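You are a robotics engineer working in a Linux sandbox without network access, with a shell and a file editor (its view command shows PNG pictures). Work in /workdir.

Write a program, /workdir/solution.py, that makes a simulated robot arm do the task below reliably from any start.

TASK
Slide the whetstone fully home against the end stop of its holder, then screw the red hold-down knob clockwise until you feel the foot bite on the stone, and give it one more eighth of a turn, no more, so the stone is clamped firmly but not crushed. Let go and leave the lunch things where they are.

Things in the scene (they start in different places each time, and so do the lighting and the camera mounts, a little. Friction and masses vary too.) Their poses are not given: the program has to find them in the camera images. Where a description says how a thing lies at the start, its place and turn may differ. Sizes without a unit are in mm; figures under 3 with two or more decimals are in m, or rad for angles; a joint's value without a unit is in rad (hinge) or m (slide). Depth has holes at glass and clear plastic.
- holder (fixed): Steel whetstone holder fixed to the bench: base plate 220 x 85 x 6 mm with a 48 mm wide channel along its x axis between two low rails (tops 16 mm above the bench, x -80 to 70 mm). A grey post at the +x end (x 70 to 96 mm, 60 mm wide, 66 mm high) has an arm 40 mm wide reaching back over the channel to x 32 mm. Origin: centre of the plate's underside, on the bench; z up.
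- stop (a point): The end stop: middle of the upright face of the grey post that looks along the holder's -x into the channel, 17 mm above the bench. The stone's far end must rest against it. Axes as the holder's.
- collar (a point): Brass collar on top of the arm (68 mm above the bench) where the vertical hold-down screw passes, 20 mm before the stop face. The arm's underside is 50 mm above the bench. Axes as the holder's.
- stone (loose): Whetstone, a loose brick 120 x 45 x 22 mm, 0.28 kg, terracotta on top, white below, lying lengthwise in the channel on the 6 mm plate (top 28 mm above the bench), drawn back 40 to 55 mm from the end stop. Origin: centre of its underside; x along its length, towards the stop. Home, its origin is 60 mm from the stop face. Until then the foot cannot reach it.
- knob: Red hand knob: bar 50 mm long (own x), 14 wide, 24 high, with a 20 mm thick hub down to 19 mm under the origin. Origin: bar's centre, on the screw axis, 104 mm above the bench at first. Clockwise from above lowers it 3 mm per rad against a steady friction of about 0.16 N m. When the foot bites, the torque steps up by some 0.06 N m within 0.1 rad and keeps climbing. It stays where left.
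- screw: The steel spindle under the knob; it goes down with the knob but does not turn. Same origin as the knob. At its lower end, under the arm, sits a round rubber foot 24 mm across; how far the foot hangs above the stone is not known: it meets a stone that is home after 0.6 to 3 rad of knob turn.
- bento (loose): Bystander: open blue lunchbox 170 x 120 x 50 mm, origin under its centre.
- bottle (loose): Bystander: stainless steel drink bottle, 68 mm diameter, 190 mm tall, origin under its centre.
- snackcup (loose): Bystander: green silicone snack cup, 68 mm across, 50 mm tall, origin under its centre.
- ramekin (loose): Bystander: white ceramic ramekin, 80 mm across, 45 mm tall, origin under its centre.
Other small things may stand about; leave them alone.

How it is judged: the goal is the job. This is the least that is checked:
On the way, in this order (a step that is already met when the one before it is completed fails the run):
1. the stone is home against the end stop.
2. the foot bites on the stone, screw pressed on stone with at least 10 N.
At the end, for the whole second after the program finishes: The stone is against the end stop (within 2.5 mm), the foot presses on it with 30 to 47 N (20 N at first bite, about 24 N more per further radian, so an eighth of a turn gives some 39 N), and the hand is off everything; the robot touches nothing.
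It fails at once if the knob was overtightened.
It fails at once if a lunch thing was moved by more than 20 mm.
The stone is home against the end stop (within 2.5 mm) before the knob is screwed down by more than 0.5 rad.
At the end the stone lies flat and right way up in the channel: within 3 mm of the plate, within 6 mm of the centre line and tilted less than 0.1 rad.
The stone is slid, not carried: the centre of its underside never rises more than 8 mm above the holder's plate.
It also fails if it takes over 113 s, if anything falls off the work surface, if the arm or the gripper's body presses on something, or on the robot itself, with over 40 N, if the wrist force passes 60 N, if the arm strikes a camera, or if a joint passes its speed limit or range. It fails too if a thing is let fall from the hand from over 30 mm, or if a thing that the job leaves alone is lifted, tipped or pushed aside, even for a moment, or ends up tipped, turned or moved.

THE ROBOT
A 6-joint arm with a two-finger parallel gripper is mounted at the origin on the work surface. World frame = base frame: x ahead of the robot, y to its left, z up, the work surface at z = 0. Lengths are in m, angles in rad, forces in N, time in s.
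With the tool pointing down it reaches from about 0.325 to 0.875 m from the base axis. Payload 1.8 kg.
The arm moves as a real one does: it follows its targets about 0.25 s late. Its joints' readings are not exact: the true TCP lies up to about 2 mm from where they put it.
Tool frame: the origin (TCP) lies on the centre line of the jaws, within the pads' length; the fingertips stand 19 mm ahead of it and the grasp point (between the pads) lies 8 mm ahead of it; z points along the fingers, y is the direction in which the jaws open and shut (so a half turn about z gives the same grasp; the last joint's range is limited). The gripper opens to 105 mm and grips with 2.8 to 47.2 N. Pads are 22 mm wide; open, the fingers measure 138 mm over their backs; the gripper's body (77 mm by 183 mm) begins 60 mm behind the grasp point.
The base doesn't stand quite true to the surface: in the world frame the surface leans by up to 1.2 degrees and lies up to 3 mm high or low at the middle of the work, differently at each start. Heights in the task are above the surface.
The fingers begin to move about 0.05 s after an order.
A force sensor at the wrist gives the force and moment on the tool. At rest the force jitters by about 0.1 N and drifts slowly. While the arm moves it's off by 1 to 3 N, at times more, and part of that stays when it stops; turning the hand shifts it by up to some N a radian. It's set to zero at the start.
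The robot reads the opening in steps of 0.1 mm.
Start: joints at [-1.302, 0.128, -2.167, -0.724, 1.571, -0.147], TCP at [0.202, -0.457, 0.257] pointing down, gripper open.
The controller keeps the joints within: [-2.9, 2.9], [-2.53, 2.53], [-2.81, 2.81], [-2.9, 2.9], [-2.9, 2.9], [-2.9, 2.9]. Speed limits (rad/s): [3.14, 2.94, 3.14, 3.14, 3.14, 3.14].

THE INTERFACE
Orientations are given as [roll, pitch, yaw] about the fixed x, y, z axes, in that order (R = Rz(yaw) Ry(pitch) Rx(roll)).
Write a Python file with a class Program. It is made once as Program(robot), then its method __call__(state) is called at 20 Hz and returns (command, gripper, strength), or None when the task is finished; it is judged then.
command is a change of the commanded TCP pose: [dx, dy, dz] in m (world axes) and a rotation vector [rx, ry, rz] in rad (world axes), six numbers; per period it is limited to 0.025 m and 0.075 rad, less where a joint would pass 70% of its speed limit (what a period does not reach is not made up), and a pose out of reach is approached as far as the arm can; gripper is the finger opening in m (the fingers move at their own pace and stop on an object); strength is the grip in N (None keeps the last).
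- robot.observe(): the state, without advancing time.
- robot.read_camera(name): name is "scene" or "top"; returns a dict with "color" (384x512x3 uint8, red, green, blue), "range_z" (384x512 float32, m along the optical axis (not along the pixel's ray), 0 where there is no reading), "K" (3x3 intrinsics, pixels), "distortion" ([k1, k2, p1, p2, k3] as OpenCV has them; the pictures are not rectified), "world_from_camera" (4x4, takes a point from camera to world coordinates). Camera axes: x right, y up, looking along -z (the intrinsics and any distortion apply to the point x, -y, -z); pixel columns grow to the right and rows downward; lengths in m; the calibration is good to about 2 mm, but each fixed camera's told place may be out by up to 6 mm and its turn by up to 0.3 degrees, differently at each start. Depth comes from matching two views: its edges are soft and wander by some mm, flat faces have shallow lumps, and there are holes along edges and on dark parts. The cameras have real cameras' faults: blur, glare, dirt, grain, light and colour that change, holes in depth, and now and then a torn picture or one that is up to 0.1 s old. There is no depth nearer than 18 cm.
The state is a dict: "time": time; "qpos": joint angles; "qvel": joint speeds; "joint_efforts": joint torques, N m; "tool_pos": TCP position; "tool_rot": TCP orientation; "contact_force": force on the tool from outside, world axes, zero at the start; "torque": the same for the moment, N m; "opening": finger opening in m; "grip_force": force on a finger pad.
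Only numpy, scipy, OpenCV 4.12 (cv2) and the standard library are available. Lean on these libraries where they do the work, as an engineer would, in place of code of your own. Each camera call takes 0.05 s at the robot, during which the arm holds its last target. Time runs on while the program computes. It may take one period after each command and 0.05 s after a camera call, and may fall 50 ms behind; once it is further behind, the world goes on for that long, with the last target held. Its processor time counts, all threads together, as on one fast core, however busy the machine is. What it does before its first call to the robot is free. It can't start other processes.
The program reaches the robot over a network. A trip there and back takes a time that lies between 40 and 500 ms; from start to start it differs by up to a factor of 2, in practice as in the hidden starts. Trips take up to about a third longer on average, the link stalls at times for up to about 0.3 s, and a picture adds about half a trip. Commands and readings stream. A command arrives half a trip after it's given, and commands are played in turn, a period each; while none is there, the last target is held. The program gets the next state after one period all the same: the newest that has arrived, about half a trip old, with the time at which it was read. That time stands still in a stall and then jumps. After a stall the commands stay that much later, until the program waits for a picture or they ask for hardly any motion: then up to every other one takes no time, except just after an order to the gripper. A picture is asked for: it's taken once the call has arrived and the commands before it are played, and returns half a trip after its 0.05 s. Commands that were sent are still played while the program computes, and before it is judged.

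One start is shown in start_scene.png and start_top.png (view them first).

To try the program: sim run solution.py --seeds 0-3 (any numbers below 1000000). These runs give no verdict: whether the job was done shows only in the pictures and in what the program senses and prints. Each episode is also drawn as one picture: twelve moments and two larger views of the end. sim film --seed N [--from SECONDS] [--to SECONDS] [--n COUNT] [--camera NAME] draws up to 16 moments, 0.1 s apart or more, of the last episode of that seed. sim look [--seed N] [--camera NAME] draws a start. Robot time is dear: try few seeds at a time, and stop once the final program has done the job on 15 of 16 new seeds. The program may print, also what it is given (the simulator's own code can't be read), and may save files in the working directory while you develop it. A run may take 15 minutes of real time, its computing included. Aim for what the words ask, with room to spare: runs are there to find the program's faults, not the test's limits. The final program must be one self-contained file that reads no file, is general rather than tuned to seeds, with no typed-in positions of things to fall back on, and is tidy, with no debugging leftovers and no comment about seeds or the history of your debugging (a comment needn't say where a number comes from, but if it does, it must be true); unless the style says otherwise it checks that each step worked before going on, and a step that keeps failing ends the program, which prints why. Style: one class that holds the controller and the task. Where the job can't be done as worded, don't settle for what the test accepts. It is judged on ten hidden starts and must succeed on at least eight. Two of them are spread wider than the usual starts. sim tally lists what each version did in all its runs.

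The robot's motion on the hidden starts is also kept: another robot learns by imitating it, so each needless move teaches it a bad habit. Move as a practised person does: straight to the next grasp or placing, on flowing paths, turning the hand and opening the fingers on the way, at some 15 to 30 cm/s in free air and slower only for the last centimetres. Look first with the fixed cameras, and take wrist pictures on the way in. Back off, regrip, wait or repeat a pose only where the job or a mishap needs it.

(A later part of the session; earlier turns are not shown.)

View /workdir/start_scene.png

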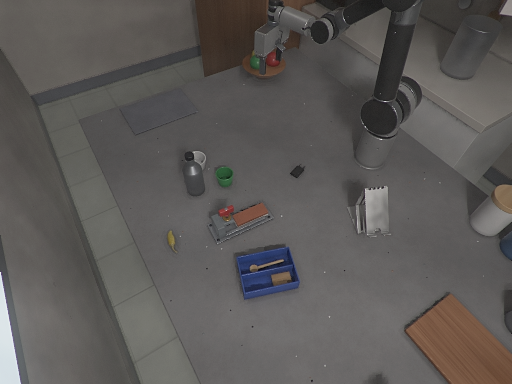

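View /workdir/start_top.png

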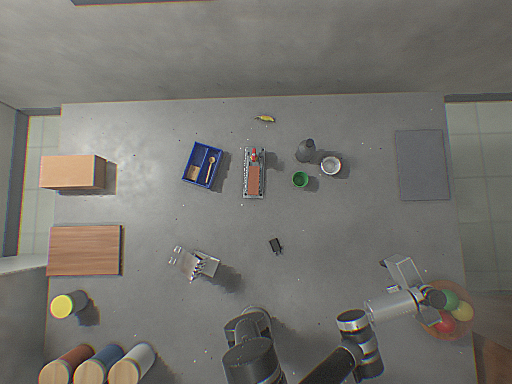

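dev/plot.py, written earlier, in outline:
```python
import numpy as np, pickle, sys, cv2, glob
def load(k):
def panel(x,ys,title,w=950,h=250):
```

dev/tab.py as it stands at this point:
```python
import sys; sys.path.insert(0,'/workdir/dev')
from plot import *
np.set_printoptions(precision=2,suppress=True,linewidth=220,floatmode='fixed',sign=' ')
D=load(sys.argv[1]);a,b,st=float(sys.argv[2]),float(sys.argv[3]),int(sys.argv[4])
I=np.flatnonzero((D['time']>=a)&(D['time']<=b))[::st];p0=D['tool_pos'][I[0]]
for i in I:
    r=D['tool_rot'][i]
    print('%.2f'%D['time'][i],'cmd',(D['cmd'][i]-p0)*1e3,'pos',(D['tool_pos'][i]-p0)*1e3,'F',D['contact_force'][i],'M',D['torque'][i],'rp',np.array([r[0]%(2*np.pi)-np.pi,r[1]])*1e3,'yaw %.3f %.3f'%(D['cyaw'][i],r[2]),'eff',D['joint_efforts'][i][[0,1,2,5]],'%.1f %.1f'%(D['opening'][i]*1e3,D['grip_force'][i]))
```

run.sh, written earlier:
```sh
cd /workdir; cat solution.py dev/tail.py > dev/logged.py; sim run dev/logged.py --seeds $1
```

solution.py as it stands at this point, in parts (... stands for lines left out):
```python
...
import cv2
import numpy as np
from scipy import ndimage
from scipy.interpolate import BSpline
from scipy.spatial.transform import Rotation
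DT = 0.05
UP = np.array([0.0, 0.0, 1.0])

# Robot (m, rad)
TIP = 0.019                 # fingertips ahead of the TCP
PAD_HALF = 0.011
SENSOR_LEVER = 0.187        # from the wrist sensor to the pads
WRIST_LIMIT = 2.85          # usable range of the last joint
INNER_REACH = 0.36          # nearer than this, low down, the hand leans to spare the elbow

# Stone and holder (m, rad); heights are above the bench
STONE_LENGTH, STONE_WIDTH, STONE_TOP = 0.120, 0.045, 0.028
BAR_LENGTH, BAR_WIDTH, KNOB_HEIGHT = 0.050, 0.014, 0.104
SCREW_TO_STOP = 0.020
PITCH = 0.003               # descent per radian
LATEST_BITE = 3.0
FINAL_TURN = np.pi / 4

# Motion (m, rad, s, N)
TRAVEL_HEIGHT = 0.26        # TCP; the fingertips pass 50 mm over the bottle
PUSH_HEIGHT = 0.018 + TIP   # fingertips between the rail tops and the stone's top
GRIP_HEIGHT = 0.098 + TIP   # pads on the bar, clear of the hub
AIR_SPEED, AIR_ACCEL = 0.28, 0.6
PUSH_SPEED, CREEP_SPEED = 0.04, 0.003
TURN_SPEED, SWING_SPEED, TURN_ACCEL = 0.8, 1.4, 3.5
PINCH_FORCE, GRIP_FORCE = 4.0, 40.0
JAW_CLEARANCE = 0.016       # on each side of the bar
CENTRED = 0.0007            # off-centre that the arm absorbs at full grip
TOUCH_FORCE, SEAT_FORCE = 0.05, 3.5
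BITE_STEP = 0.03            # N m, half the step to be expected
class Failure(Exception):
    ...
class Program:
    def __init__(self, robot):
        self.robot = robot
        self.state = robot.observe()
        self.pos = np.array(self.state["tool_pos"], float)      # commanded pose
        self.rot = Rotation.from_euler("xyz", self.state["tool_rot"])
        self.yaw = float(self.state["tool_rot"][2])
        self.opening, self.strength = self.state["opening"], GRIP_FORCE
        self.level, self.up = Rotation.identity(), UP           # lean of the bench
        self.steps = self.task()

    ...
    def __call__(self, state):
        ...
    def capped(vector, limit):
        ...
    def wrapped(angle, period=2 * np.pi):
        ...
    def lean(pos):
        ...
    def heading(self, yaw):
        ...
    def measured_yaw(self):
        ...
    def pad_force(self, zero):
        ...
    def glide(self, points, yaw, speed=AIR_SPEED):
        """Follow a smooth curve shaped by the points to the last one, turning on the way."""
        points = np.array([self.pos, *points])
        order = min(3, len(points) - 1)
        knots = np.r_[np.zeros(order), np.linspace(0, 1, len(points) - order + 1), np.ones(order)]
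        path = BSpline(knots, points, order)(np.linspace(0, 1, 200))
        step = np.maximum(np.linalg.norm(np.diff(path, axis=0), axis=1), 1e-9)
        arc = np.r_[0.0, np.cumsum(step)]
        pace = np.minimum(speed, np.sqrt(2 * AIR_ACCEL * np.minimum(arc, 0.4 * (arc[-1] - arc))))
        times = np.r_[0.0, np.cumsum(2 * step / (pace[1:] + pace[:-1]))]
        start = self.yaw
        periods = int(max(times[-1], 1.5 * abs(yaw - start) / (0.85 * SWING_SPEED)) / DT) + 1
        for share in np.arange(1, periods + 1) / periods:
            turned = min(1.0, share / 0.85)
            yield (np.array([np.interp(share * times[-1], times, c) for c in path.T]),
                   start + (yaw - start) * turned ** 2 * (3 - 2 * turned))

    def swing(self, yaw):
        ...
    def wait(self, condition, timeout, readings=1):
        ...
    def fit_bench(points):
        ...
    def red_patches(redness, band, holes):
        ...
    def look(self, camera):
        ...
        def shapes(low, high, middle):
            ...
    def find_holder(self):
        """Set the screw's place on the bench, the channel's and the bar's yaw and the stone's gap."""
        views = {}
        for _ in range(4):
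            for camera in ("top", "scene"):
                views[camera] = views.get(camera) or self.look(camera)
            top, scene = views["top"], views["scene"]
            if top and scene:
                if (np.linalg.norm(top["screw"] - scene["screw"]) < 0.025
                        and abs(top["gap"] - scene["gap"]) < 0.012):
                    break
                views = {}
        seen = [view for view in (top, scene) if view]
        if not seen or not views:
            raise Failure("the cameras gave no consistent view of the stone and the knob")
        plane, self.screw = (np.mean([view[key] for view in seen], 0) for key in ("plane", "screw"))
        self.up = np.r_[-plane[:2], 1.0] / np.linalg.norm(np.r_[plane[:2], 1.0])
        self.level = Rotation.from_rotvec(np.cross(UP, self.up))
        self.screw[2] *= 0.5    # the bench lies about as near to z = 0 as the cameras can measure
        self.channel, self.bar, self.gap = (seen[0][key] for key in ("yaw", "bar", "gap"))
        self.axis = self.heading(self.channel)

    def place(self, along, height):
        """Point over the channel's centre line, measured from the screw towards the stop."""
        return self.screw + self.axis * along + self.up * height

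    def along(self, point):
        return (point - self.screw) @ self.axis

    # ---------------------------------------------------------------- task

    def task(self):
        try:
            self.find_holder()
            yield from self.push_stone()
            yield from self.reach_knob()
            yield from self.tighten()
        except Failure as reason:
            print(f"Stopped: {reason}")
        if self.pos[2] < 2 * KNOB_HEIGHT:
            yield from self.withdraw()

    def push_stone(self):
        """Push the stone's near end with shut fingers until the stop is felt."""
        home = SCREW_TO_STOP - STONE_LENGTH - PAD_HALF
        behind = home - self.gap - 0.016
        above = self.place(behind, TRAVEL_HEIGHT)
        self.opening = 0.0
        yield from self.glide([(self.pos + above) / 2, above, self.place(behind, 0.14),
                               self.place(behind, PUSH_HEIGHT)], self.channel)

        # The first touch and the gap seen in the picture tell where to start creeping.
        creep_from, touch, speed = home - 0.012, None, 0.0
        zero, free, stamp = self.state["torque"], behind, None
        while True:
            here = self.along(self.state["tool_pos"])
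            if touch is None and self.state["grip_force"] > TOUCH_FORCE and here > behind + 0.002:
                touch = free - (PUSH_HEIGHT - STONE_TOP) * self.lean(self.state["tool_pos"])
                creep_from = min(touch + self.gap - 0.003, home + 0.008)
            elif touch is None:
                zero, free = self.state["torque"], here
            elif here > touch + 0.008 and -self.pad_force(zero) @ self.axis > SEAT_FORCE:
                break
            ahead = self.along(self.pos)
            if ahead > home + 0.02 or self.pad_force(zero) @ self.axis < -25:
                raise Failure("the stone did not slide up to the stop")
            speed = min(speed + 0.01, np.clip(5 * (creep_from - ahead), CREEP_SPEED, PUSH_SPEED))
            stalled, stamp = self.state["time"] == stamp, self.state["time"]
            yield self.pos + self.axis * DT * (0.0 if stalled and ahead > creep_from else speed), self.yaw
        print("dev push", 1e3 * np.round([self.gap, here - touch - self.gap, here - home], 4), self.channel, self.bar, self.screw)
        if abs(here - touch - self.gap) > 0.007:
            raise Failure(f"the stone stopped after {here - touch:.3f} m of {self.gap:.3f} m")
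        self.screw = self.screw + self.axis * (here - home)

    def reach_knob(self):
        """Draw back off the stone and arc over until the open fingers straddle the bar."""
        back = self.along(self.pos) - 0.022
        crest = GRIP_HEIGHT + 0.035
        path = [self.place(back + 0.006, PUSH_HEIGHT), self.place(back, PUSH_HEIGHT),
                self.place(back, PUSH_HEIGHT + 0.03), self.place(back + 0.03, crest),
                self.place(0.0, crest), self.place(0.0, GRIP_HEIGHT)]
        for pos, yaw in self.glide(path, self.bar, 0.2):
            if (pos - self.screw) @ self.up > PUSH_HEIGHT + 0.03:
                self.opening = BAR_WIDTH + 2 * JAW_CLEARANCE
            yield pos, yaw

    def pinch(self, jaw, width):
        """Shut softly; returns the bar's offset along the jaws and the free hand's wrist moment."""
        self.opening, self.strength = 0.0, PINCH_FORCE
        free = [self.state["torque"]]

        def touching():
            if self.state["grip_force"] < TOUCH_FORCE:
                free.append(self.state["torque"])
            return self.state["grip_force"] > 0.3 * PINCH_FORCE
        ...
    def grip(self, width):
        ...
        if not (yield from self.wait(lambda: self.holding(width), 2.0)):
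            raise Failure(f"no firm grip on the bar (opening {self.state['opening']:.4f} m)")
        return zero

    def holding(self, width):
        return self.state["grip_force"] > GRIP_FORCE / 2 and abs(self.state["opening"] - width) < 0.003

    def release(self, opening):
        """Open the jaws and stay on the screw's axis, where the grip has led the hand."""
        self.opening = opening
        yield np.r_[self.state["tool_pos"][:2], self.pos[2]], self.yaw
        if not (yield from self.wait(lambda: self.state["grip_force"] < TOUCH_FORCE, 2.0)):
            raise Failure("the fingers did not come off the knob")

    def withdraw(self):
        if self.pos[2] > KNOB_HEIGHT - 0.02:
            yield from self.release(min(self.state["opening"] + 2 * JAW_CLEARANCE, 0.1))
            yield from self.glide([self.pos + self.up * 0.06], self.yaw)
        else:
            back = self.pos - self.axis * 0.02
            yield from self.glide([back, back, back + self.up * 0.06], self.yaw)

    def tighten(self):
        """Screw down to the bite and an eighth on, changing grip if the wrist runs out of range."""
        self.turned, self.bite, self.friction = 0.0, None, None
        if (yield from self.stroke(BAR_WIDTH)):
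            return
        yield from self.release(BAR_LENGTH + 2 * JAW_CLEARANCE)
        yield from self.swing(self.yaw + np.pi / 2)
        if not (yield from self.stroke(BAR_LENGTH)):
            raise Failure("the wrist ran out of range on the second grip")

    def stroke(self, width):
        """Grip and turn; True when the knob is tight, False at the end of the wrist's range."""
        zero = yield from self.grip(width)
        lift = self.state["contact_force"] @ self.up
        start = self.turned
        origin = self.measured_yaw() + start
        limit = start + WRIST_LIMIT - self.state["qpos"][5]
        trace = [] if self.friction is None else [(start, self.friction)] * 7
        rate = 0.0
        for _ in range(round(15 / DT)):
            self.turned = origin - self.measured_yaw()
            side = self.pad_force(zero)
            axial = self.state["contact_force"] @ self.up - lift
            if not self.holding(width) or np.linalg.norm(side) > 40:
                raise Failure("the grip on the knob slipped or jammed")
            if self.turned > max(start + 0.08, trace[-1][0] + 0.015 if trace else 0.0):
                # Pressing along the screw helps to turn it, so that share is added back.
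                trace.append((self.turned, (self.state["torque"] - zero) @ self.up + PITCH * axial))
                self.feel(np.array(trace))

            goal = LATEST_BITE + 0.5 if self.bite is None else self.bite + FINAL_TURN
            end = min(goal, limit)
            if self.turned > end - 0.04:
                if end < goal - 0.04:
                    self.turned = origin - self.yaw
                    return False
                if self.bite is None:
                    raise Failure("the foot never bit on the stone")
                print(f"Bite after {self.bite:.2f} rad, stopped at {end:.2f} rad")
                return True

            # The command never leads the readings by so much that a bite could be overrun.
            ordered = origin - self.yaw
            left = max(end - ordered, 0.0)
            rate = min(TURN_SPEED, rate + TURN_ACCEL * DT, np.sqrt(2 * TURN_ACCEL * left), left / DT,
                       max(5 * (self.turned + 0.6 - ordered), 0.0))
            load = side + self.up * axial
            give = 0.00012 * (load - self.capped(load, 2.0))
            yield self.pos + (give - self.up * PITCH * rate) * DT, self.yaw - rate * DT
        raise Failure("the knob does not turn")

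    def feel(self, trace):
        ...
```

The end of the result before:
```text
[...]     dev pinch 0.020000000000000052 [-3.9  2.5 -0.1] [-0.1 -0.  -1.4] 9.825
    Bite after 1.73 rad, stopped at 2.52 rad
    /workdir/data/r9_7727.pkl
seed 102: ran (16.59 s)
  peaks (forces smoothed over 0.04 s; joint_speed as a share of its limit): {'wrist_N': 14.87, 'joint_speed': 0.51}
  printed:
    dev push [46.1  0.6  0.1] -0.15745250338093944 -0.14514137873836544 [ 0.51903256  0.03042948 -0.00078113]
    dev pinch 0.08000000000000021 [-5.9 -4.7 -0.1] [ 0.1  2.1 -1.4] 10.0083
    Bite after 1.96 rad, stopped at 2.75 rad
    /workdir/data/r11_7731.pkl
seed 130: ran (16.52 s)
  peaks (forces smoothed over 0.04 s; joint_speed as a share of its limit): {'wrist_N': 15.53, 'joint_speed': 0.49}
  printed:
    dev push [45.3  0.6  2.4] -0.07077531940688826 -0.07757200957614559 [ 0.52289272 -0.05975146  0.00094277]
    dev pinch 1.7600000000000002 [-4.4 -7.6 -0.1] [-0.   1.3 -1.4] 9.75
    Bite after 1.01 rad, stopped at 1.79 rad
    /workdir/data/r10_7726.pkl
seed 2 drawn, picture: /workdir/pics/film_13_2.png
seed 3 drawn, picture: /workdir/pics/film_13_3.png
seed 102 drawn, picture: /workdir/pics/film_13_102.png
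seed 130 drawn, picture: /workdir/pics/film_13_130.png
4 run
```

```bash
cd /workdir; cat > dev/tq.py <<'E'
import sys; sys.path.insert(0,'/workdir/dev')
from plot import *
P=[]
for k in sys.argv[1:]:
    D=load(k);g=(D['grip_force']>20);y=np.unwrap(D['tool_rot'][:,2])
    i0=np.flatnonzero(g)[0];dy=np.r_[0,-np.diff(y)]*g;th=np.cumsum(dy)
    fr=np.flatnonzero(D['grip_force'][:i0]==0)[-4:]
    r=D['tool_rot'];from scipy.spatial.transform import Rotation as R
    up=-R.from_euler('xyz',r[fr[-1]]).apply([0,0,1])
    M=(D['torque']-D['torque'][fr].mean(0));mz=M@up;fz=(D['contact_force']-D['contact_force'][fr].mean(0))@up
    s=g&(th>.03)
    F=np.linalg.norm(M[:,:2],axis=1)/.187
    P.append(panel(th[s],[mz[s],(mz+.003*fz)[s],F[s]/100],'run %s: Mz, Mz+comp, side/100'%k,630,300))
while len(P)%3:P.append(P[0]*0+255)
cv2.imwrite('/workdir/pics/plot.png',np.vstack([np.hstack(P[i:i+3]) for i in range(0,len(P),3)]))
E
python3 dev/tq.py 7 9 10 11 12; cp pics/plot.png pics/plot1.png; python3 dev/plot.py 12 9;python3 dev/tab.py 12 15.3 21 2
```

View /workdir/pics/plot1.png

View /workdir/pics/film_13_2.png

```text
15.33 cmd [-1.44  0.14 -1.96] pos [ 0.00  0.00  0.00] F [-6.23  2.14 -0.32] M [ 0.40  0.86  0.20] rp [-16.08   6.81] yaw -3.179 -2.928 eff [-14.09 -16.60   5.30   1.06] 13.8 40.0
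15.43 cmd [-1.47  0.16 -1.98] pos [ 0.01  0.04 -0.21] F [-5.05  1.98 -0.92] M [ 0.47  0.69  0.20] rp [-16.48   5.72] yaw -3.179 -3.007 eff [-14.20 -16.99   4.92   1.06] 13.8 40.0
15.53 cmd [-1.49  0.18 -2.01] pos [-0.04  0.10 -0.48] F [-4.64  2.20 -2.04] M [ 0.55  0.56  0.20] rp [-16.96   4.54] yaw -3.179 -3.080 eff [-14.30 -17.16   4.80   0.99] 13.8 40.0
15.62 cmd [-1.51  0.21 -2.03] pos [-0.03  0.06 -0.57] F [-3.95  2.43 -1.33] M [ 0.58  0.49  0.27] rp [-17.11   3.97] yaw -3.179 -3.126 eff [-14.33 -17.25   4.69   1.01] 13.8 40.0
15.72 cmd [-0.07  0.09 -2.03] pos [-0.04  0.08 -0.61] F [-1.52  2.22 -3.00] M [ 0.49  0.06  0.28] rp [-17.13   3.87] yaw -3.179 3.130 eff [-14.93 -17.93   4.13   0.99] 13.8 40.0
15.83 cmd [-0.07  0.09 -2.03] pos [-0.13  0.13 -0.68] F [ 2.26  1.23 -5.08] M [ 0.29 -0.68  0.28] rp [-17.00   4.28] yaw -3.179 3.116 eff [-15.85 -19.33   3.24   0.98] 13.8 40.0
15.93 cmd [-0.07  0.09 -2.03] pos [-0.16  0.13 -0.68] F [ 4.67  0.70 -5.99] M [ 0.17 -1.10  0.29] rp [-16.94   4.70] yaw -3.179 3.110 eff [-16.34 -20.06   2.66   0.98] 13.8 40.0
16.02 cmd [-0.07  0.09 -2.03] pos [-0.28 -0.52 -0.59] F [-1.90 -0.32  0.09] M [ 0.00  0.01  0.03] rp [-16.47   4.91] yaw -3.153 3.106 eff [-11.64 -18.33   3.84   0.67] 21.6 0.0
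16.13 cmd [-0.07  0.09 -2.03] pos [-0.40 -1.22 -0.52] F [-2.03 -0.22  0.28] M [ 0.00  0.01  0.03] rp [-16.43   5.01] yaw -3.092 3.104 eff [-11.28 -15.55   6.69   0.70] 40.7 0.0
16.23 cmd [-0.07  0.09 -2.03] pos [-0.44 -1.17 -0.58] F [-1.91 -0.21  0.21] M [ 0.01  0.01  0.03] rp [-16.46   4.86] yaw -2.995 3.103 eff [-10.38 -13.76   8.86   0.69] 59.6 0.0
16.32 cmd [-0.07  0.09 -2.03] pos [-0.40 -1.19 -0.54] F [-1.82 -0.16  0.24] M [ 0.02  0.01  0.03] rp [-16.47   4.96] yaw -2.864 3.103 eff [ -9.37 -12.18  10.65   0.36] 76.3 0.0
16.43 cmd [-0.07  0.09 -2.03] pos [-0.46 -1.15 -0.79] F [-1.81 -0.16  0.09] M [ 0.00  0.01  0.03] rp [-16.54   4.74] yaw -2.724 3.111 eff [ -8.23 -13.95  12.52  -0.77] 81.4 0.0
16.52 cmd [-0.07  0.09 -2.03] pos [-0.64 -1.11 -1.53] F [-1.70 -0.87 -0.08] M [ 0.00  0.01  0.03] rp [-16.79   4.26] yaw -2.584 -3.139 eff [ -7.66 -16.39  13.40  -0.84] 82.0 0.0
16.62 cmd [-0.07  0.09 -2.03] pos [-0.71 -1.10 -1.78] F [-2.02  0.09 -0.18] M [ 0.00  0.01  0.03] rp [-16.58   4.89] yaw -2.444 -3.079 eff [ -7.56 -15.84  13.41  -0.92] 82.0 0.0
16.73 cmd [-0.07  0.09 -2.03] pos [-0.70 -1.11 -1.76] F [-2.48 -1.00  0.36] M [ 0.01  0.00  0.02] rp [-15.97   6.58] yaw -2.304 -2.978 eff [ -7.40 -15.64  13.36  -0.99] 82.0 0.0
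16.83 cmd [-0.07  0.09 -2.03] pos [-0.68 -1.09 -1.74] F [-1.65 -0.58  0.48] M [ 0.01  0.01  0.03] rp [-15.07   8.42] yaw -2.164 -2.861 eff [ -7.27 -15.57  13.23  -1.02] 82.0 0.0
16.93 cmd [-0.07  0.09 -2.03] pos [-0.69 -1.10 -1.75] F [-1.74 -0.97  1.15] M [ 0.00  0.01  0.03] rp [-13.98  10.14] yaw -2.024 -2.742 eff [ -7.12 -15.49  13.09  -1.03] 82.0 0.0
17.02 cmd [-0.07  0.09 -2.03] pos [-0.69 -1.06 -1.77] F [-0.39 -0.56  0.23] M [ 0.01  0.01  0.02] rp [-12.53  11.94] yaw -1.884 -2.607 eff [ -7.02 -15.42  12.89  -1.05] 82.0 0.0
17.13 cmd [-0.07  0.09 -2.03] pos [-0.71 -1.10 -1.79] F [-1.78 -0.45 -0.46] M [-0.00  0.01  0.02] rp [-10.64  13.60] yaw -1.754 -2.458 eff [ -6.89 -15.32  12.63  -1.04] 82.0 0.0
17.23 cmd [-0.07  0.09 -2.03] pos [-0.71 -1.09 -1.81] F [-0.62  0.24 -0.12] M [-0.01  0.01  0.03] rp [-8.67 14.95] yaw -1.663 -2.319 eff [ -6.81 -15.20  12.36  -1.04] 82.0 0.0
17.33 cmd [-0.07  0.09 -2.03] pos [-0.70 -1.11 -1.77] F [-0.80 -0.07  0.41] M [ 0.01  0.02  0.02] rp [-6.44 16.01] yaw -1.612 -2.179 eff [ -6.74 -15.11  12.04  -1.05] 82.0 0.0
17.43 cmd [-0.07  0.09 -2.03] pos [-0.71 -1.08 -1.78] F [-0.76 -0.07 -0.29] M [-0.00  0.01  0.01] rp [-4.34 16.71] yaw -1.608 -2.051 eff [ -6.70 -15.02  11.74  -1.06] 82.0 0.0
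17.53 cmd [-0.07  0.09 -2.03] pos [-0.70 -1.09 -1.77] F [-0.24 -0.03  0.55] M [-0.00  0.02  0.01] rp [-1.88 17.19] yaw -1.608 -1.905 eff [ -6.69 -14.91  11.39  -0.99] 82.0 0.0
17.62 cmd [-0.07  0.09 -2.03] pos [-0.68 -1.10 -1.76] F [-0.46 -1.01  0.91] M [ 0.00  0.01  0.02] rp [  0.01  17.28] yaw -1.608 -1.798 eff [ -6.68 -14.86  11.15  -0.92] 82.0 0.0
17.73 cmd [-0.07  0.09 -2.03] pos [-0.69 -1.09 -1.76] F [-0.52 -0.93 -0.30] M [-0.00  0.01  0.02] rp [  1.51  17.25] yaw -1.608 -1.710 eff [ -6.69 -14.80  10.97  -0.83] 82.0 0.0
17.82 cmd [-0.07  0.09 -2.03] pos [-0.70 -1.07 -1.76] F [-0.10 -0.25  0.19] M [-0.01  0.01  0.02] rp [  2.39  17.13] yaw -1.608 -1.658 eff [ -6.69 -14.78  10.89  -0.75] 82.0 0.0
17.93 cmd [-0.07  0.09 -2.03] pos [-0.68 -1.08 -1.76] F [-0.60 -0.56  0.05] M [ 0.00  0.00  0.01] rp [  2.88  17.05] yaw -1.608 -1.632 eff [ -5.53 -14.91  11.39  -0.70] 82.0 0.0
18.03 cmd [-0.07  0.09 -2.03] pos [-0.73 -1.14 -1.79] F [-0.41 -0.76  0.40] M [-0.00  0.01  0.00] rp [  2.93  16.75] yaw -1.608 -1.619 eff [ -3.87 -15.10  12.19  -0.69] 73.0 0.0
18.12 cmd [-0.07  0.09 -2.03] pos [-0.75 -1.29 -1.77] F [-0.28 -0.36  0.20] M [-0.00  0.01  0.00] rp [  2.84  15.93] yaw -1.608 -1.614 eff [ -2.45 -15.24  12.85  -0.68] 56.6 0.0
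18.23 cmd [-0.07  0.09 -2.03] pos [-0.66 -1.33 -1.70] F [ 7.97 -2.14 -2.75] M [-0.31 -1.41 -0.02] rp [  3.15  15.88] yaw -1.608 -1.612 eff [ -1.43 -15.37  13.28  -0.69] 51.7 4.0
18.33 cmd [ 0.26  0.08 -2.03] pos [-0.66 -1.35 -1.68] F [ 7.66 -2.36 -3.18] M [-0.37 -1.37 -0.04] rp [  3.19  15.81] yaw -1.608 -1.611 eff [ -1.45 -15.38  13.29  -0.71] 51.7 4.0
18.43 cmd [ 0.26  0.08 -2.03] pos [-0.66 -1.34 -1.71] F [ 7.69 -2.50 -3.06] M [-0.40 -1.38 -0.04] rp [  3.15  15.80] yaw -1.608 -1.611 eff [ -1.45 -15.39  13.28  -0.70] 51.7 4.0
18.53 cmd [ 0.26  0.08 -2.03] pos [-0.64 -1.36 -1.66] F [ 7.65 -2.57 -3.21] M [-0.42 -1.37 -0.04] rp [  3.23  15.81] yaw -1.608 -1.611 eff [ -1.44 -15.39  13.28  -0.72] 51.7 4.0
18.62 cmd [ 0.26  0.08 -2.03] pos [-0.74 -1.32 -1.73] F [ 0.11 -0.49  0.56] M [-0.01 -0.02  0.01] rp [  2.97  15.77] yaw -1.608 -1.611 eff [ -0.60 -15.11  13.93  -0.68] 54.0 0.0
18.73 cmd [ 0.26  0.08 -2.03] pos [-0.84 -1.47 -1.81] F [-0.14 -0.34  0.01] M [-0.01  0.02  0.00] rp [  2.60  15.20] yaw -1.608 -1.610 eff [  1.22 -14.39  15.73  -0.68] 54.6 0.0
18.83 cmd [ 0.26  0.08 -2.03] pos [-0.85 -1.47 -1.81] F [-0.17 -0.39  0.29] M [-0.00  0.02  0.01] rp [  2.54  15.06] yaw -1.608 -1.610 eff [  2.88 -13.88  17.28  -0.69] 54.7 0.0
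18.93 cmd [ 0.26  0.08 -2.03] pos [-0.83 -1.47 -1.77] F [-0.26 -0.37  0.19] M [-0.00  0.01  0.01] rp [  2.64  15.08] yaw -1.608 -1.610 eff [  4.53 -13.43  18.80  -0.68] 54.7 0.0
19.03 cmd [ 0.26  0.08 -2.03] pos [-0.81 -1.46 -1.77] F [-0.28 -0.29  0.24] M [-0.01  0.01  0.01] rp [  2.65  15.03] yaw -1.608 -1.610 eff [  6.17 -12.97  20.25  -0.68] 54.7 0.0
19.13 cmd [ 0.26  0.08 -2.03] pos [-0.81 -1.47 -1.76] F [-0.36 -0.23  0.15] M [-0.00  0.02  0.00] rp [  2.66  15.05] yaw -1.608 -1.610 eff [  7.82 -12.51  21.35  -0.66] 54.7 0.0
19.23 cmd [ 0.26  0.08 -2.03] pos [-0.08 -1.75 -1.09] F [-0.23 -0.59  0.20] M [-0.01  0.00  0.00] rp [  4.26  14.48] yaw -1.608 -1.610 eff [  9.48 -12.07  19.22  -0.69] 54.7 0.0
19.33 cmd [ 0.26  0.08 -2.03] pos [ 0.14 -1.80 -0.87] F [-0.28 -0.39  0.09] M [-0.01  0.01  0.01] rp [  4.79  14.41] yaw -1.608 -1.610 eff [ 11.12 -11.61  19.49  -0.68] 54.7 0.0
19.43 cmd [ 0.26  0.08 -2.03] pos [ 0.15 -1.80 -0.97] F [-0.34 -0.26  0.03] M [-0.02  0.00  0.01] rp [  4.70  14.48] yaw -1.608 -1.610 eff [ 12.76 -13.73  19.33  -0.68] 54.7 0.0
19.52 cmd [ 0.26  0.08 -2.03] pos [ 0.00 -1.73 -1.60] F [-0.26 -0.41 -0.01] M [-0.01  0.01  0.01] rp [  3.80  14.74] yaw -1.608 -1.610 eff [ 13.98 -16.26  19.51  -0.69] 53.4 0.0
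19.63 cmd [ 0.30  0.05 -2.10] pos [ 0.25 -1.55 -1.65] F [ 1.17 -4.34 -0.79] M [-0.69 -0.24 -0.04] rp [  3.55  12.89] yaw -1.635 -1.610 eff [ 12.88 -16.61  18.60  -0.70] 49.8 40.0
19.73 cmd [ 0.31  0.02 -2.27] pos [ 0.23 -1.54 -1.69] F [ 1.23 -5.04 -0.78] M [-0.81 -0.30 -0.03] rp [  3.34  12.51] yaw -1.696 -1.610 eff [ 13.91 -16.29  18.60  -0.74] 49.8 40.0
19.82 cmd [ 0.33 -0.01 -2.49] pos [ 0.24 -1.52 -1.65] F [ 1.37 -5.49 -0.91] M [-0.92 -0.32 -0.04] rp [  3.31  12.24] yaw -1.776 -1.610 eff [ 14.17 -16.28  18.62  -0.76] 49.8 40.0
19.93 cmd [ 0.34 -0.04 -2.72] pos [ 0.23 -1.55 -1.65] F [ 1.40 -5.63 -1.02] M [-0.93 -0.32 -0.04] rp [  3.32  12.17] yaw -1.856 -1.610 eff [ 14.26 -16.14  18.64  -0.29] 49.8 40.0
20.02 cmd [ 0.35 -0.08 -2.94] pos [ 0.22 -1.56 -1.66] F [ 1.07 -5.76 -0.78] M [-0.95 -0.28  0.25] rp [  3.21  12.16] yaw -1.936 -1.615 eff [ 14.23 -15.72  18.79   1.04] 49.8 40.0
20.13 cmd [ 0.37 -0.12 -3.17] pos [ 0.18 -1.53 -1.75] F [ 1.16 -6.03 -3.12] M [-1.00 -0.26  0.26] rp [  2.58  12.33] yaw -2.016 -1.650 eff [ 14.18 -14.70  18.99   1.10] 49.8 40.0
20.23 cmd [ 0.37 -0.15 -3.42] pos [ 0.11 -1.54 -1.89] F [-0.25 -4.97 -2.51] M [-0.93  0.11  0.26] rp [  1.64  12.40] yaw -2.096 -1.706 eff [ 14.10 -16.05  19.20   1.14] 49.8 40.0
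20.32 cmd [ 0.34 -0.19 -3.61] pos [ 0.05 -1.51 -2.14] F [-4.61 -5.50  2.83] M [-0.75  0.85  0.27] rp [  0.49  12.51] yaw -2.176 -1.768 eff [ 14.01 -14.60  19.43   1.14] 49.8 40.0
20.43 cmd [ 0.29 -0.21 -3.80] pos [-0.05 -1.52 -2.38] F [-7.24 -3.76  2.90] M [-0.48  1.21  0.28] rp [-0.89 12.32] yaw -2.256 -1.842 eff [ 13.93 -14.52  19.66   1.18] 49.8 40.0
20.52 cmd [ 0.20 -0.22 -3.97] pos [-0.13 -1.45 -2.61] F [-10.64  -2.41   3.91] M [-0.28  1.76  0.30] rp [-2.23 12.26] yaw -2.336 -1.920 eff [ 13.81 -13.95  19.89   1.17] 49.8 40.0
20.63 cmd [ 0.08 -0.22 -4.11] pos [-0.22 -1.41 -2.88] F [-13.11  -0.39   6.23] M [-0.05  2.33  0.31] rp [-3.75 12.01] yaw -2.410 -2.005 eff [ 13.68 -13.55  20.09   1.19] 49.8 40.0
20.73 cmd [-0.07 -0.22 -4.10] pos [-0.29 -1.35 -3.12] F [-15.12   0.18   7.17] M [ 0.17  2.76  0.33] rp [-4.99 11.66] yaw -2.443 -2.078 eff [ 13.54 -13.31  20.12   1.20] 49.8 40.0
20.83 cmd [-0.25 -0.20 -3.98] pos [-0.40 -1.32 -3.37] F [-18.57   1.25   8.27] M [ 0.45  3.22  0.33] rp [-6.45 11.13] yaw -2.443 -2.165 eff [ 13.36 -13.26  20.05   1.19] 49.8 40.0
20.93 cmd [-0.46 -0.16 -3.85] pos [-0.47 -1.21 -3.62] F [-19.70   2.37   8.93] M [ 0.73  3.57  0.35] rp [-7.77 10.53] yaw -2.443 -2.244 eff [ 13.20 -13.41  19.81   1.20] 49.8 40.0
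```

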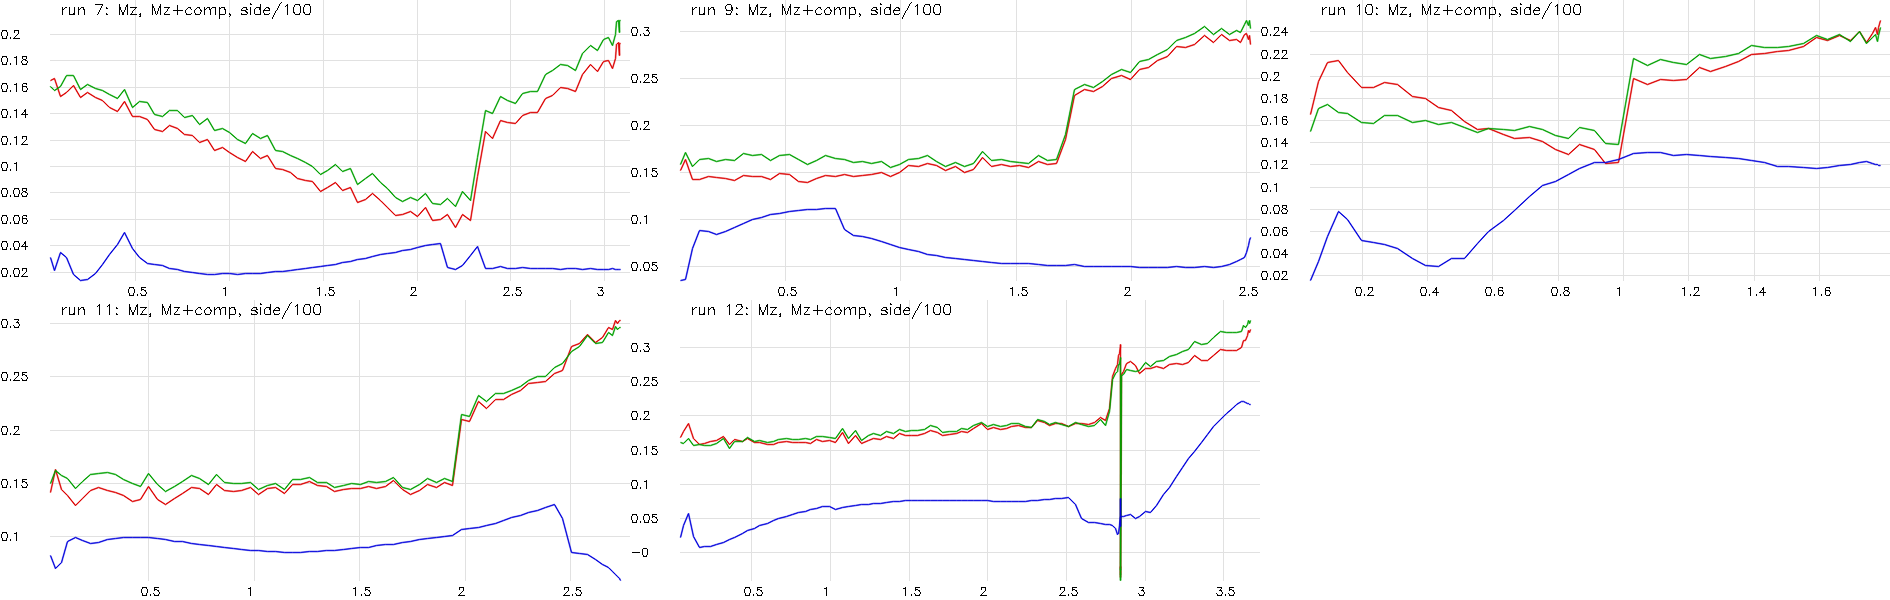

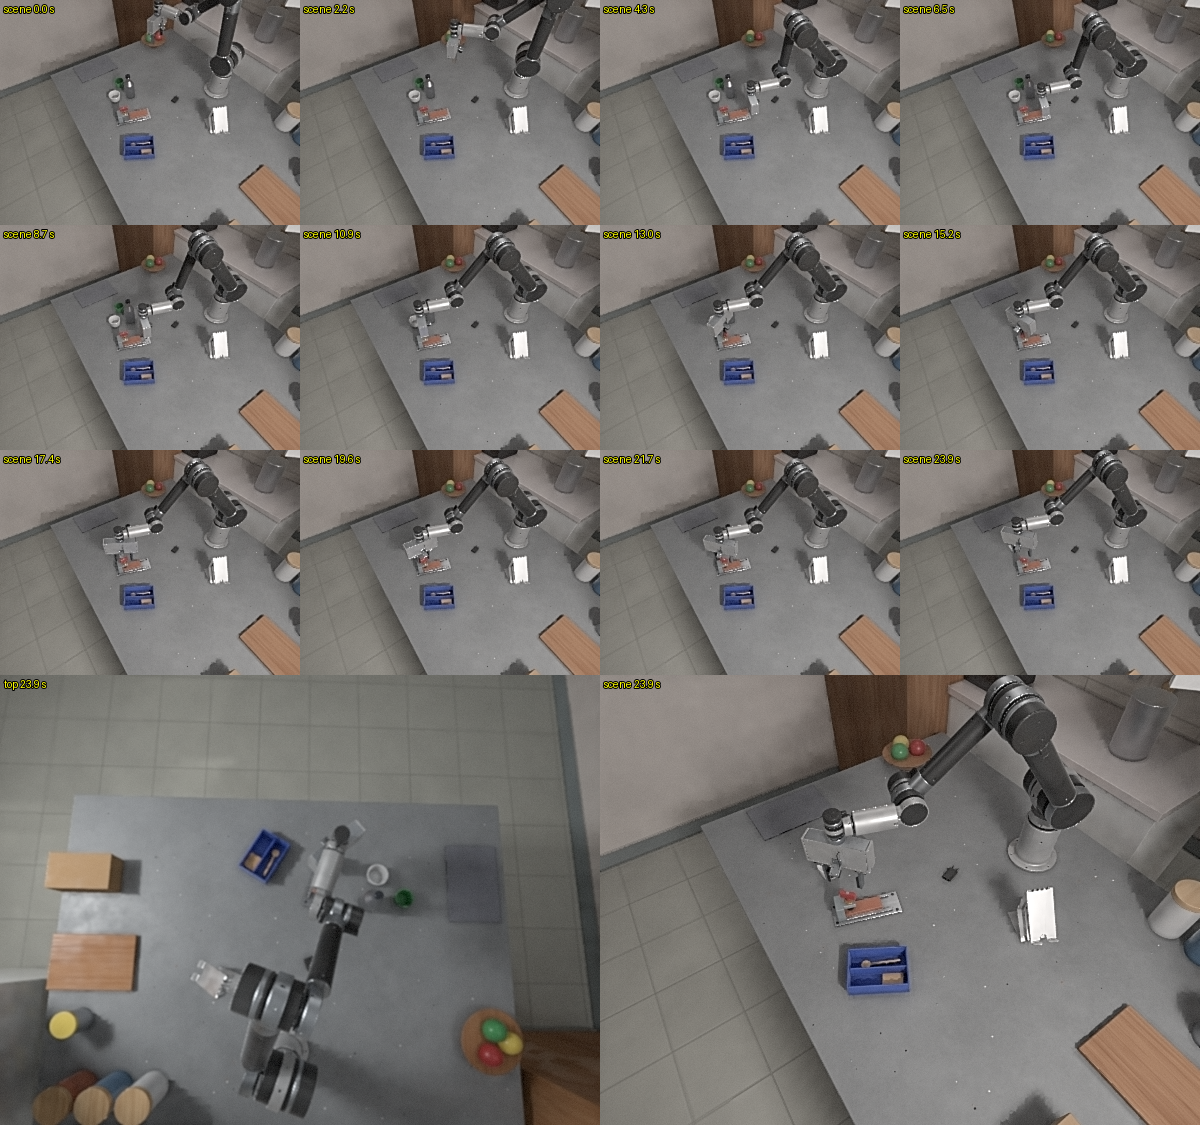

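```bash
cd /workdir; python3 - <<'E'
s=open('solution.py').read()
a=s.index('        self.channel, self.bar, self.gap = (seen');b=s.index('    def place(')
s=s[:a]+'''        self.channel, self.bar = seen[0]["yaw"], seen[0]["bar"]
        self.axis = self.heading(self.channel)
        # The gap must not be overrated; seen from the side the knob can hide part of the stone.
        self.gap = min(view["gap"] for view in seen) - (0.0 if top else 0.006)

'''+s[b:]
a=s.index('    def task(self):');b=s.index('    def reach_knob(')
s=s[:a]+'''    def task(self):
        try:
            self.find_holder()
            yield from self.reach_stone()
            yield from self.seat_stone()
            yield from self.reach_knob()
            yield from self.tighten()
        except Failure as reason:
            print(f"Stopped: {reason}")
        yield from self.withdraw()

    def reach_stone(self):
        """Arc over the lunch things and come down behind the stone, shutting the fingers."""
        behind = HOME - self.gap - 0.018
        above = self.place(behind, TRAVEL_HEIGHT)
        self.opening = 0.0
        yield from self.glide([(self.pos + above) / 2, above, self.place(behind, 0.14),
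                               self.place(behind, PUSH_HEIGHT)], self.channel)

    def push(self, force, top_speed):
        """Push along the channel until the force is met; returns the place (or None) and travel."""
        start = free = self.along(self.pos)
        creep_from, touch, speed, stamp = HOME - 0.012, None, 0.0, None
        zero = self.state["torque"]
        while self.along(self.pos) < HOME + 0.02:
            here = self.along(self.state["tool_pos"])
            if touch is not None:
                resistance = -self.pad_force(zero) @ self.axis
                if resistance > (force if here > touch + 0.008 else 12.0):
                    return here, here - touch
            elif self.state["grip_force"] > TOUCH_FORCE and here > start + 0.002:
                # The first touch and the gap seen in the pictures tell where to start creeping.
                touch = free - (PUSH_HEIGHT - STONE_TOP) * self.lean(self.state["tool_pos"])
                creep_from = min(touch + self.gap - 0.0025, HOME + 0.008)
            else:
                zero, free = self.state["torque"], here
            left = creep_from - self.along(self.pos)
            speed = min(speed + 0.01, np.clip(6 * left, CREEP_SPEED, top_speed))
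            stalled, stamp = self.state["time"] == stamp, self.state["time"]
            yield self.pos + self.axis * DT * (0.0 if stalled and left < 0 else speed), self.yaw
        return None, 0.0

    def seat_stone(self):
        """Slide the stone home, and take the screw's place along the channel from the stop."""
        def at_stop(place):
            return place is not None and abs(place - HOME) < 0.013

        place, travel = yield from self.push(SEAT_FORCE, PUSH_SPEED)
        print("dev push", 1e3 * np.round([self.gap, travel - self.gap, place - HOME], 4), round(self.channel, 3), round(self.bar, 3), self.screw.round(3))
        if place is not None and (not at_stop(place) or travel < self.gap - 0.005):
            print("The stone stopped short; pushing again, harder")
            yield from self.glide([self.place(place - 0.008, PUSH_HEIGHT + 0.002)], self.yaw)
            yield from self.wait(lambda: self.state["grip_force"] < TOUCH_FORCE, 1.5, readings=5)
            place, _ = yield from self.push(2 * SEAT_FORCE, CREEP_SPEED)
        if not at_stop(place):
            raise Failure("the stone did not come to rest against the stop")
        self.screw = self.screw + self.axis * (place - HOME)

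'''+s[b:]
s=s.replace("PITCH = 0.003 ","HOME = SCREW_TO_STOP - STONE_LENGTH - PAD_HALF      # pushing TCP from the screw, stone home\nPITCH = 0.003 ")
a=s.index('    def release(');b=s.index('    def stroke(')
s=s[:a]+'''    def release(self, opening):
        """Open the jaws, staying where the grip has led the hand; True once they are free."""
        self.opening = opening
        yield np.r_[self.state["tool_pos"][:2], self.pos[2]], self.yaw
        return (yield from self.wait(lambda: self.state["grip_force"] < TOUCH_FORCE, 2.0))

    def withdraw(self):
        """Take the hand off the stone or the knob."""
        if self.pos[2] < (PUSH_HEIGHT + GRIP_HEIGHT) / 2:
            back = self.pos - self.axis * 0.02
            yield from self.glide([back, back, back + self.up * 0.06], self.yaw)
        elif self.pos[2] < 2 * KNOB_HEIGHT:
            yield from self.release(min(self.state["opening"] + 2 * JAW_CLEARANCE, 0.1))
            yield from self.glide([self.pos + self.up * 0.05], self.yaw)

    def tighten(self):
        """Screw down to the bite and an eighth on, changing grip if the wrist runs out of range."""
        width, other = BAR_WIDTH, BAR_LENGTH
        while not (yield from self.stroke(width)):
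            width, other = other, width
            if not (yield from self.release(BAR_LENGTH + 2 * JAW_CLEARANCE)):
                raise Failure("the fingers did not come off the knob")
            yield from self.swing(self.yaw + np.pi / 2)

'''+s[b:]
s=s.replace('''        self.steps = self.task()
''','''        self.screw = self.axis = self.channel = self.bar = self.gap = None      # see find_holder
        self.turned, self.bite, self.friction = 0.0, None, None     # knob angles, free torque
        self.steps = self.task()
''')
s=s.replace('''        trace = [] if self.friction is None else [(start, self.friction)] * 7
        rate = 0.0
''','''        # After a change of grip the friction felt at first is the level to compare with.
        trace = [] if self.friction is None else [(start - 0.14, self.friction)] * 7
        rate, stamp = 0.0, None
''')
s=s.replace('''            if self.turned > max(start + 0.08, trace[-1][0] + 0.015 if trace else 0.0):
''','''            fresh, stamp = self.state["time"] != stamp, self.state["time"]
            if fresh and self.turned > start + 0.06:
''')
s=s.replace('''            if self.turned > end - 0.04:
                if end < goal - 0.04:''','''            if self.turned > end - 0.04:
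                if end < goal - 0.05:''')
s=s.replace('''            if not self.holding(width) or np.linalg.norm(side) > 40:
                raise Failure("the grip on the knob slipped or jammed")
''','''            if not self.holding(width):
                raise Failure("the grip on the knob slipped")
            if np.hypot(np.linalg.norm(side), axial) > 45:
                raise Failure("the hand strains too hard on the knob")
''')
open('solution.py','w').write(s)
E
cat > dev/off.py <<'E'
import sys,numpy as np;sys.path.insert(0,'/workdir');import solution as S
from scipy.spatial.transform import Rotation as R
class Rob:
    def observe(s):return dict(tool_pos=np.array([.2018,-.4569,.2566]),tool_rot=np.array([np.pi,0,-1.155]),opening=.105)
def ik(p,rot):
    z=rot.apply([0,0,1]);q1=np.arctan2(p[1],p[0])-np.arcsin(.0731/np.hypot(*p[:2]));e=np.array([np.cos(q1),np.sin(q1),0])
    a=np.arcsin(-z@e);r=p@e-.2037*np.cos(a)+.1974*np.sin(a);h=p[2]+.1974*np.cos(a)+.2037*np.sin(a)-.2772
    d=np.hypot(r,h);q3=-np.arccos(np.clip((d*d-.3937**2-.3212**2)/2/.3937/.3212,-1,1));q2=np.arctan2(r,h)-np.arctan2(.3212*np.sin(-q3),.3937+.3212*np.cos(q3))
    return np.array([q1,q2,q3,np.pi/2+a-q2+q3])
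for hx,hy,psi in [(x,y,p) for x in(.40,.43,.46,.55,.7) for y,p in((0,0),(-.18,.55),(-.18,-.55),(.18,.55),(.18,-.55))]:
    p=S.Program(Rob());p.axis=p.heading(psi);p.screw=np.array([hx,hy,0])+p.axis*.05;p.gap=.055;p.channel=p.bar=psi
    def g():
        yield from p.reach_stone()
        yield from p.glide([p.place(S.HOME,S.PUSH_HEIGHT)],psi,.04)
        yield from p.reach_knob()
    p.steps=g();Q=[];T=[]
    while p(None) is not None:Q.append(ik(p.pos,p.rot));T.append((p.pos.copy(),p.rot))
    Q=np.array(Q);cl=1
    lat=np.cross(S.UP,p.axis)
    for bx in np.linspace(-.12,.12,7):
      for by in(-.17,-.22,-.3):
        c=np.array([hx,hy,0])+p.axis*bx+lat*by
        B=np.array([c+[r*np.cos(t),r*np.sin(t),z] for t in np.arange(0,6.28,.5) for r,z in((.034,.08),(.034,.12),(.034,.15),(.02,.19))])
        for pos,rot in T[::2]:
            L=rot.inv().apply(B-pos)
            for lo,hi in(([-.0385,-.0915,-.15],[.0385,.0915,-.052]),([-.012,-.04,-.052],[.012,.04,.019])):
                cl=min(cl,np.linalg.norm(np.maximum(0,np.maximum(lo-L,L-hi)),axis=1).min())
    print(hx,hy,psi,'q3min %.2f q4min %.2f'%(Q[:,2].min(),Q[:,3].min()),'speed',(abs(np.diff(Q,axis=0)).max(0)/.05/[3.14,2.94,3.14,3.14]).round(2),'lean %.2f'%max(p.lean(t[0]) for t in T),'clear %.3f'%cl)
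E
python3 dev/off.py
```

```text
0.4 0 0 q3min -2.84 q4min -1.93 speed [0.3  0.44 0.2  0.51] lean 0.35 clear 0.042
0.4 -0.18 0.55 q3min -2.71 q4min -2.01 speed [0.17 0.42 0.19 0.51] lean 0.00 clear 0.040
0.4 -0.18 -0.55 q3min -2.77 q4min -2.13 speed [0.22 0.46 0.2  0.5 ] lean 0.27 clear 0.043
0.4 0.18 0.55 q3min -2.77 q4min -2.13 speed [0.33 0.46 0.2  0.5 ] lean 0.28 clear 0.039
0.4 0.18 -0.55 q3min -2.71 q4min -2.01 speed [0.36 0.49 0.18 0.65] lean 0.05 clear 0.031
0.43 0 0 q3min -2.78 q4min -2.13 speed [0.29 0.41 0.2  0.52] lean 0.32 clear 0.042
0.43 -0.18 0.55 q3min -2.64 q4min -1.89 speed [0.18 0.37 0.16 0.46] lean 0.00 clear 0.039
0.43 -0.18 -0.55 q3min -2.77 q4min -2.13 speed [0.22 0.42 0.19 0.48] lean 0.13 clear 0.042
0.43 0.18 0.55 q3min -2.77 q4min -2.13 speed [0.31 0.44 0.19 0.53] lean 0.14 clear 0.042
0.43 0.18 -0.55 q3min -2.65 q4min -1.89 speed [0.33 0.41 0.18 0.42] lean 0.04 clear 0.031
0.46 0 0 q3min -2.77 q4min -2.13 speed [0.27 0.42 0.2  0.5 ] lean 0.17 clear 0.043
0.46 -0.18 0.55 q3min -2.56 q4min -1.79 speed [0.19 0.33 0.13 0.41] lean 0.00 clear 0.041
0.46 -0.18 -0.55 q3min -2.76 q4min -2.12 speed [0.23 0.47 0.19 0.55] lean 0.00 clear 0.041
0.46 0.18 0.55 q3min -2.77 q4min -2.12 speed [0.29 0.52 0.19 0.64] lean 0.04 clear 0.044
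0.46 0.18 -0.55 q3min -2.63 q4min -1.79 speed [0.31 0.37 0.17 0.36] lean 0.02 clear 0.028
0.55 0 0 q3min -2.59 q4min -1.83 speed [0.24 0.36 0.2  0.41] lean 0.00 clear 0.044
0.55 -0.18 0.55 q3min -2.32 q4min -1.53 speed [0.19 0.26 0.13 0.31] lean 0.00 clear 0.042
0.55 -0.18 -0.55 q3min -2.49 q4min -1.70 speed [0.21 0.31 0.2  0.36] lean 0.00 clear 0.040
0.55 0.18 0.55 q3min -2.52 q4min -1.70 speed [0.25 0.33 0.2  0.34] lean 0.00 clear 0.044
0.55 0.18 -0.55 q3min -2.56 q4min -1.53 speed [0.27 0.29 0.15 0.26] lean 0.00 clear 0.026
0.7 0 0 q3min -2.32 q4min -1.35 speed [0.2  0.24 0.23 0.22] lean 0.00 clear 0.044
0.7 -0.18 0.55 q3min -2.17 q4min -1.17 speed [0.18 0.21 0.17 0.19] lean 0.00 clear 0.044
0.7 -0.18 -0.55 q3min -2.24 q4min -1.27 speed [0.19 0.22 0.23 0.2 ] lean 0.00 clear 0.044
0.7 0.18 0.55 q3min -2.37 q4min -1.27 speed [0.21 0.23 0.23 0.19] lean 0.00 clear 0.044
0.7 0.18 -0.55 q3min -2.44 q4min -1.17 speed [0.23 0.23 0.17 0.17] lean 0.00 clear 0.022
```

```bash
cd /workdir; sed -i 's/np.minimum(arc, 0.4 \* (arc\[-1\] - arc))/np.minimum(arc, (arc[-1] - arc) \/ 3)/' solution.py; sh dev/run.sh 116,123,134,112
sed -e 's/^INNER_REACH = 0.36/INNER_REACH = 0.41/' -e 's/travel < self.gap - 0.005/True/' -e 's/views.get(camera) or self.look(camera)/views.get(camera) or (self.look(camera) if camera=="scene" else None)/' solution.py > dev/forced.py; cat dev/tail.py >> dev/forced.py; sim run dev/forced.py --seeds 102
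```

```text
seed 116: ran (15.17 s)
  peaks (forces smoothed over 0.04 s; joint_speed as a share of its limit): {'wrist_N': 18.66, 'joint_speed': 0.28}
  printed:
    dev push [51.3 -3.4  1.2] 0.37 0.373 [0.609 0.215 0.001]
    dev pinch 2.1199999999999997 [-0.2 -8.2 -0. ] [-0.2  1.4 -1.3] 9.15
    Bite after 0.61 rad, stopped at 1.40 rad
    /workdir/data/r13_10732.pkl
seed 123: ran (16.54 s)
  peaks (forces smoothed over 0.04 s; joint_speed as a share of its limit): {'wrist_N': 16.65, 'joint_speed': 0.26}
  printed:
    dev push [51.6  2.9  1.2] -0.233 -0.279 [ 0.654 -0.199  0.   ]
    dev pinch 2.2399999999999998 [-5.8 -6.7 -0. ] [ 0.4  1.2 -1.3] 10.3667
    Bite after 0.65 rad, stopped at 1.44 rad
    /workdir/data/r15_10734.pkl
seed 134: ran (16.29 s)
  peaks (forces smoothed over 0.04 s; joint_speed as a share of its limit): {'wrist_N': 15.97, 'joint_speed': 0.26}
  printed:
    dev push [49.9  1.3  5.9] 0.224 0.219 [ 0.678  0.04  -0.002]
    dev pinch 0.020000000000000052 [-6.7  1.   0.1] [ 0.2 -0.8 -1.3] 10.2667
    Bite after 1.54 rad, stopped at 2.32 rad
    /workdir/data/r16_10735.pkl
seed 112: ran (16.9 s)
  peaks (forces smoothed over 0.04 s; joint_speed as a share of its limit): {'wrist_N': 28.08, 'joint_speed': 0.29}
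  printed:
    dev push [54.2  1.6 -2. ] -0.383 -0.37 [ 0.607  0.064 -0.001]
    dev pinch 1.5199999999999996 [-8.3 -5.4 -0.1] [ 0.   1.3 -1.2] 10.8
    Bite after 0.70 rad, stopped at 1.49 rad
    /workdir/data/r14_10733.pkl
seed 112 drawn, picture: /workdir/pics/film_17_112.png
seed 116 drawn, picture: /workdir/pics/film_17_116.png
seed 123 drawn, picture: /workdir/pics/film_17_123.png
seed 134 drawn, picture: /workdir/pics/film_17_134.png
4 run
seed 102: ran (22.9 s)
  peaks (forces smoothed over 0.04 s; joint_speed as a share of its limit): {'wrist_N': 26.38, 'joint_speed': 0.3}
  printed:
    dev push [41.1  4.   3.9] -0.145 -0.018 [ 0.515  0.028 -0.002]
    The stone stopped short; pushing again, harder
    dev pinch 1.3999999999999992 [-4.5  6.2  0.1] [-0.  -0.4 -1.4] 14.675
    Bite after 2.09 rad, stopped at 2.88 rad
    /workdir/data/r17_14017.pkl
seed 102 drawn, picture: /workdir/pics/film_18_102.png
1 run
```

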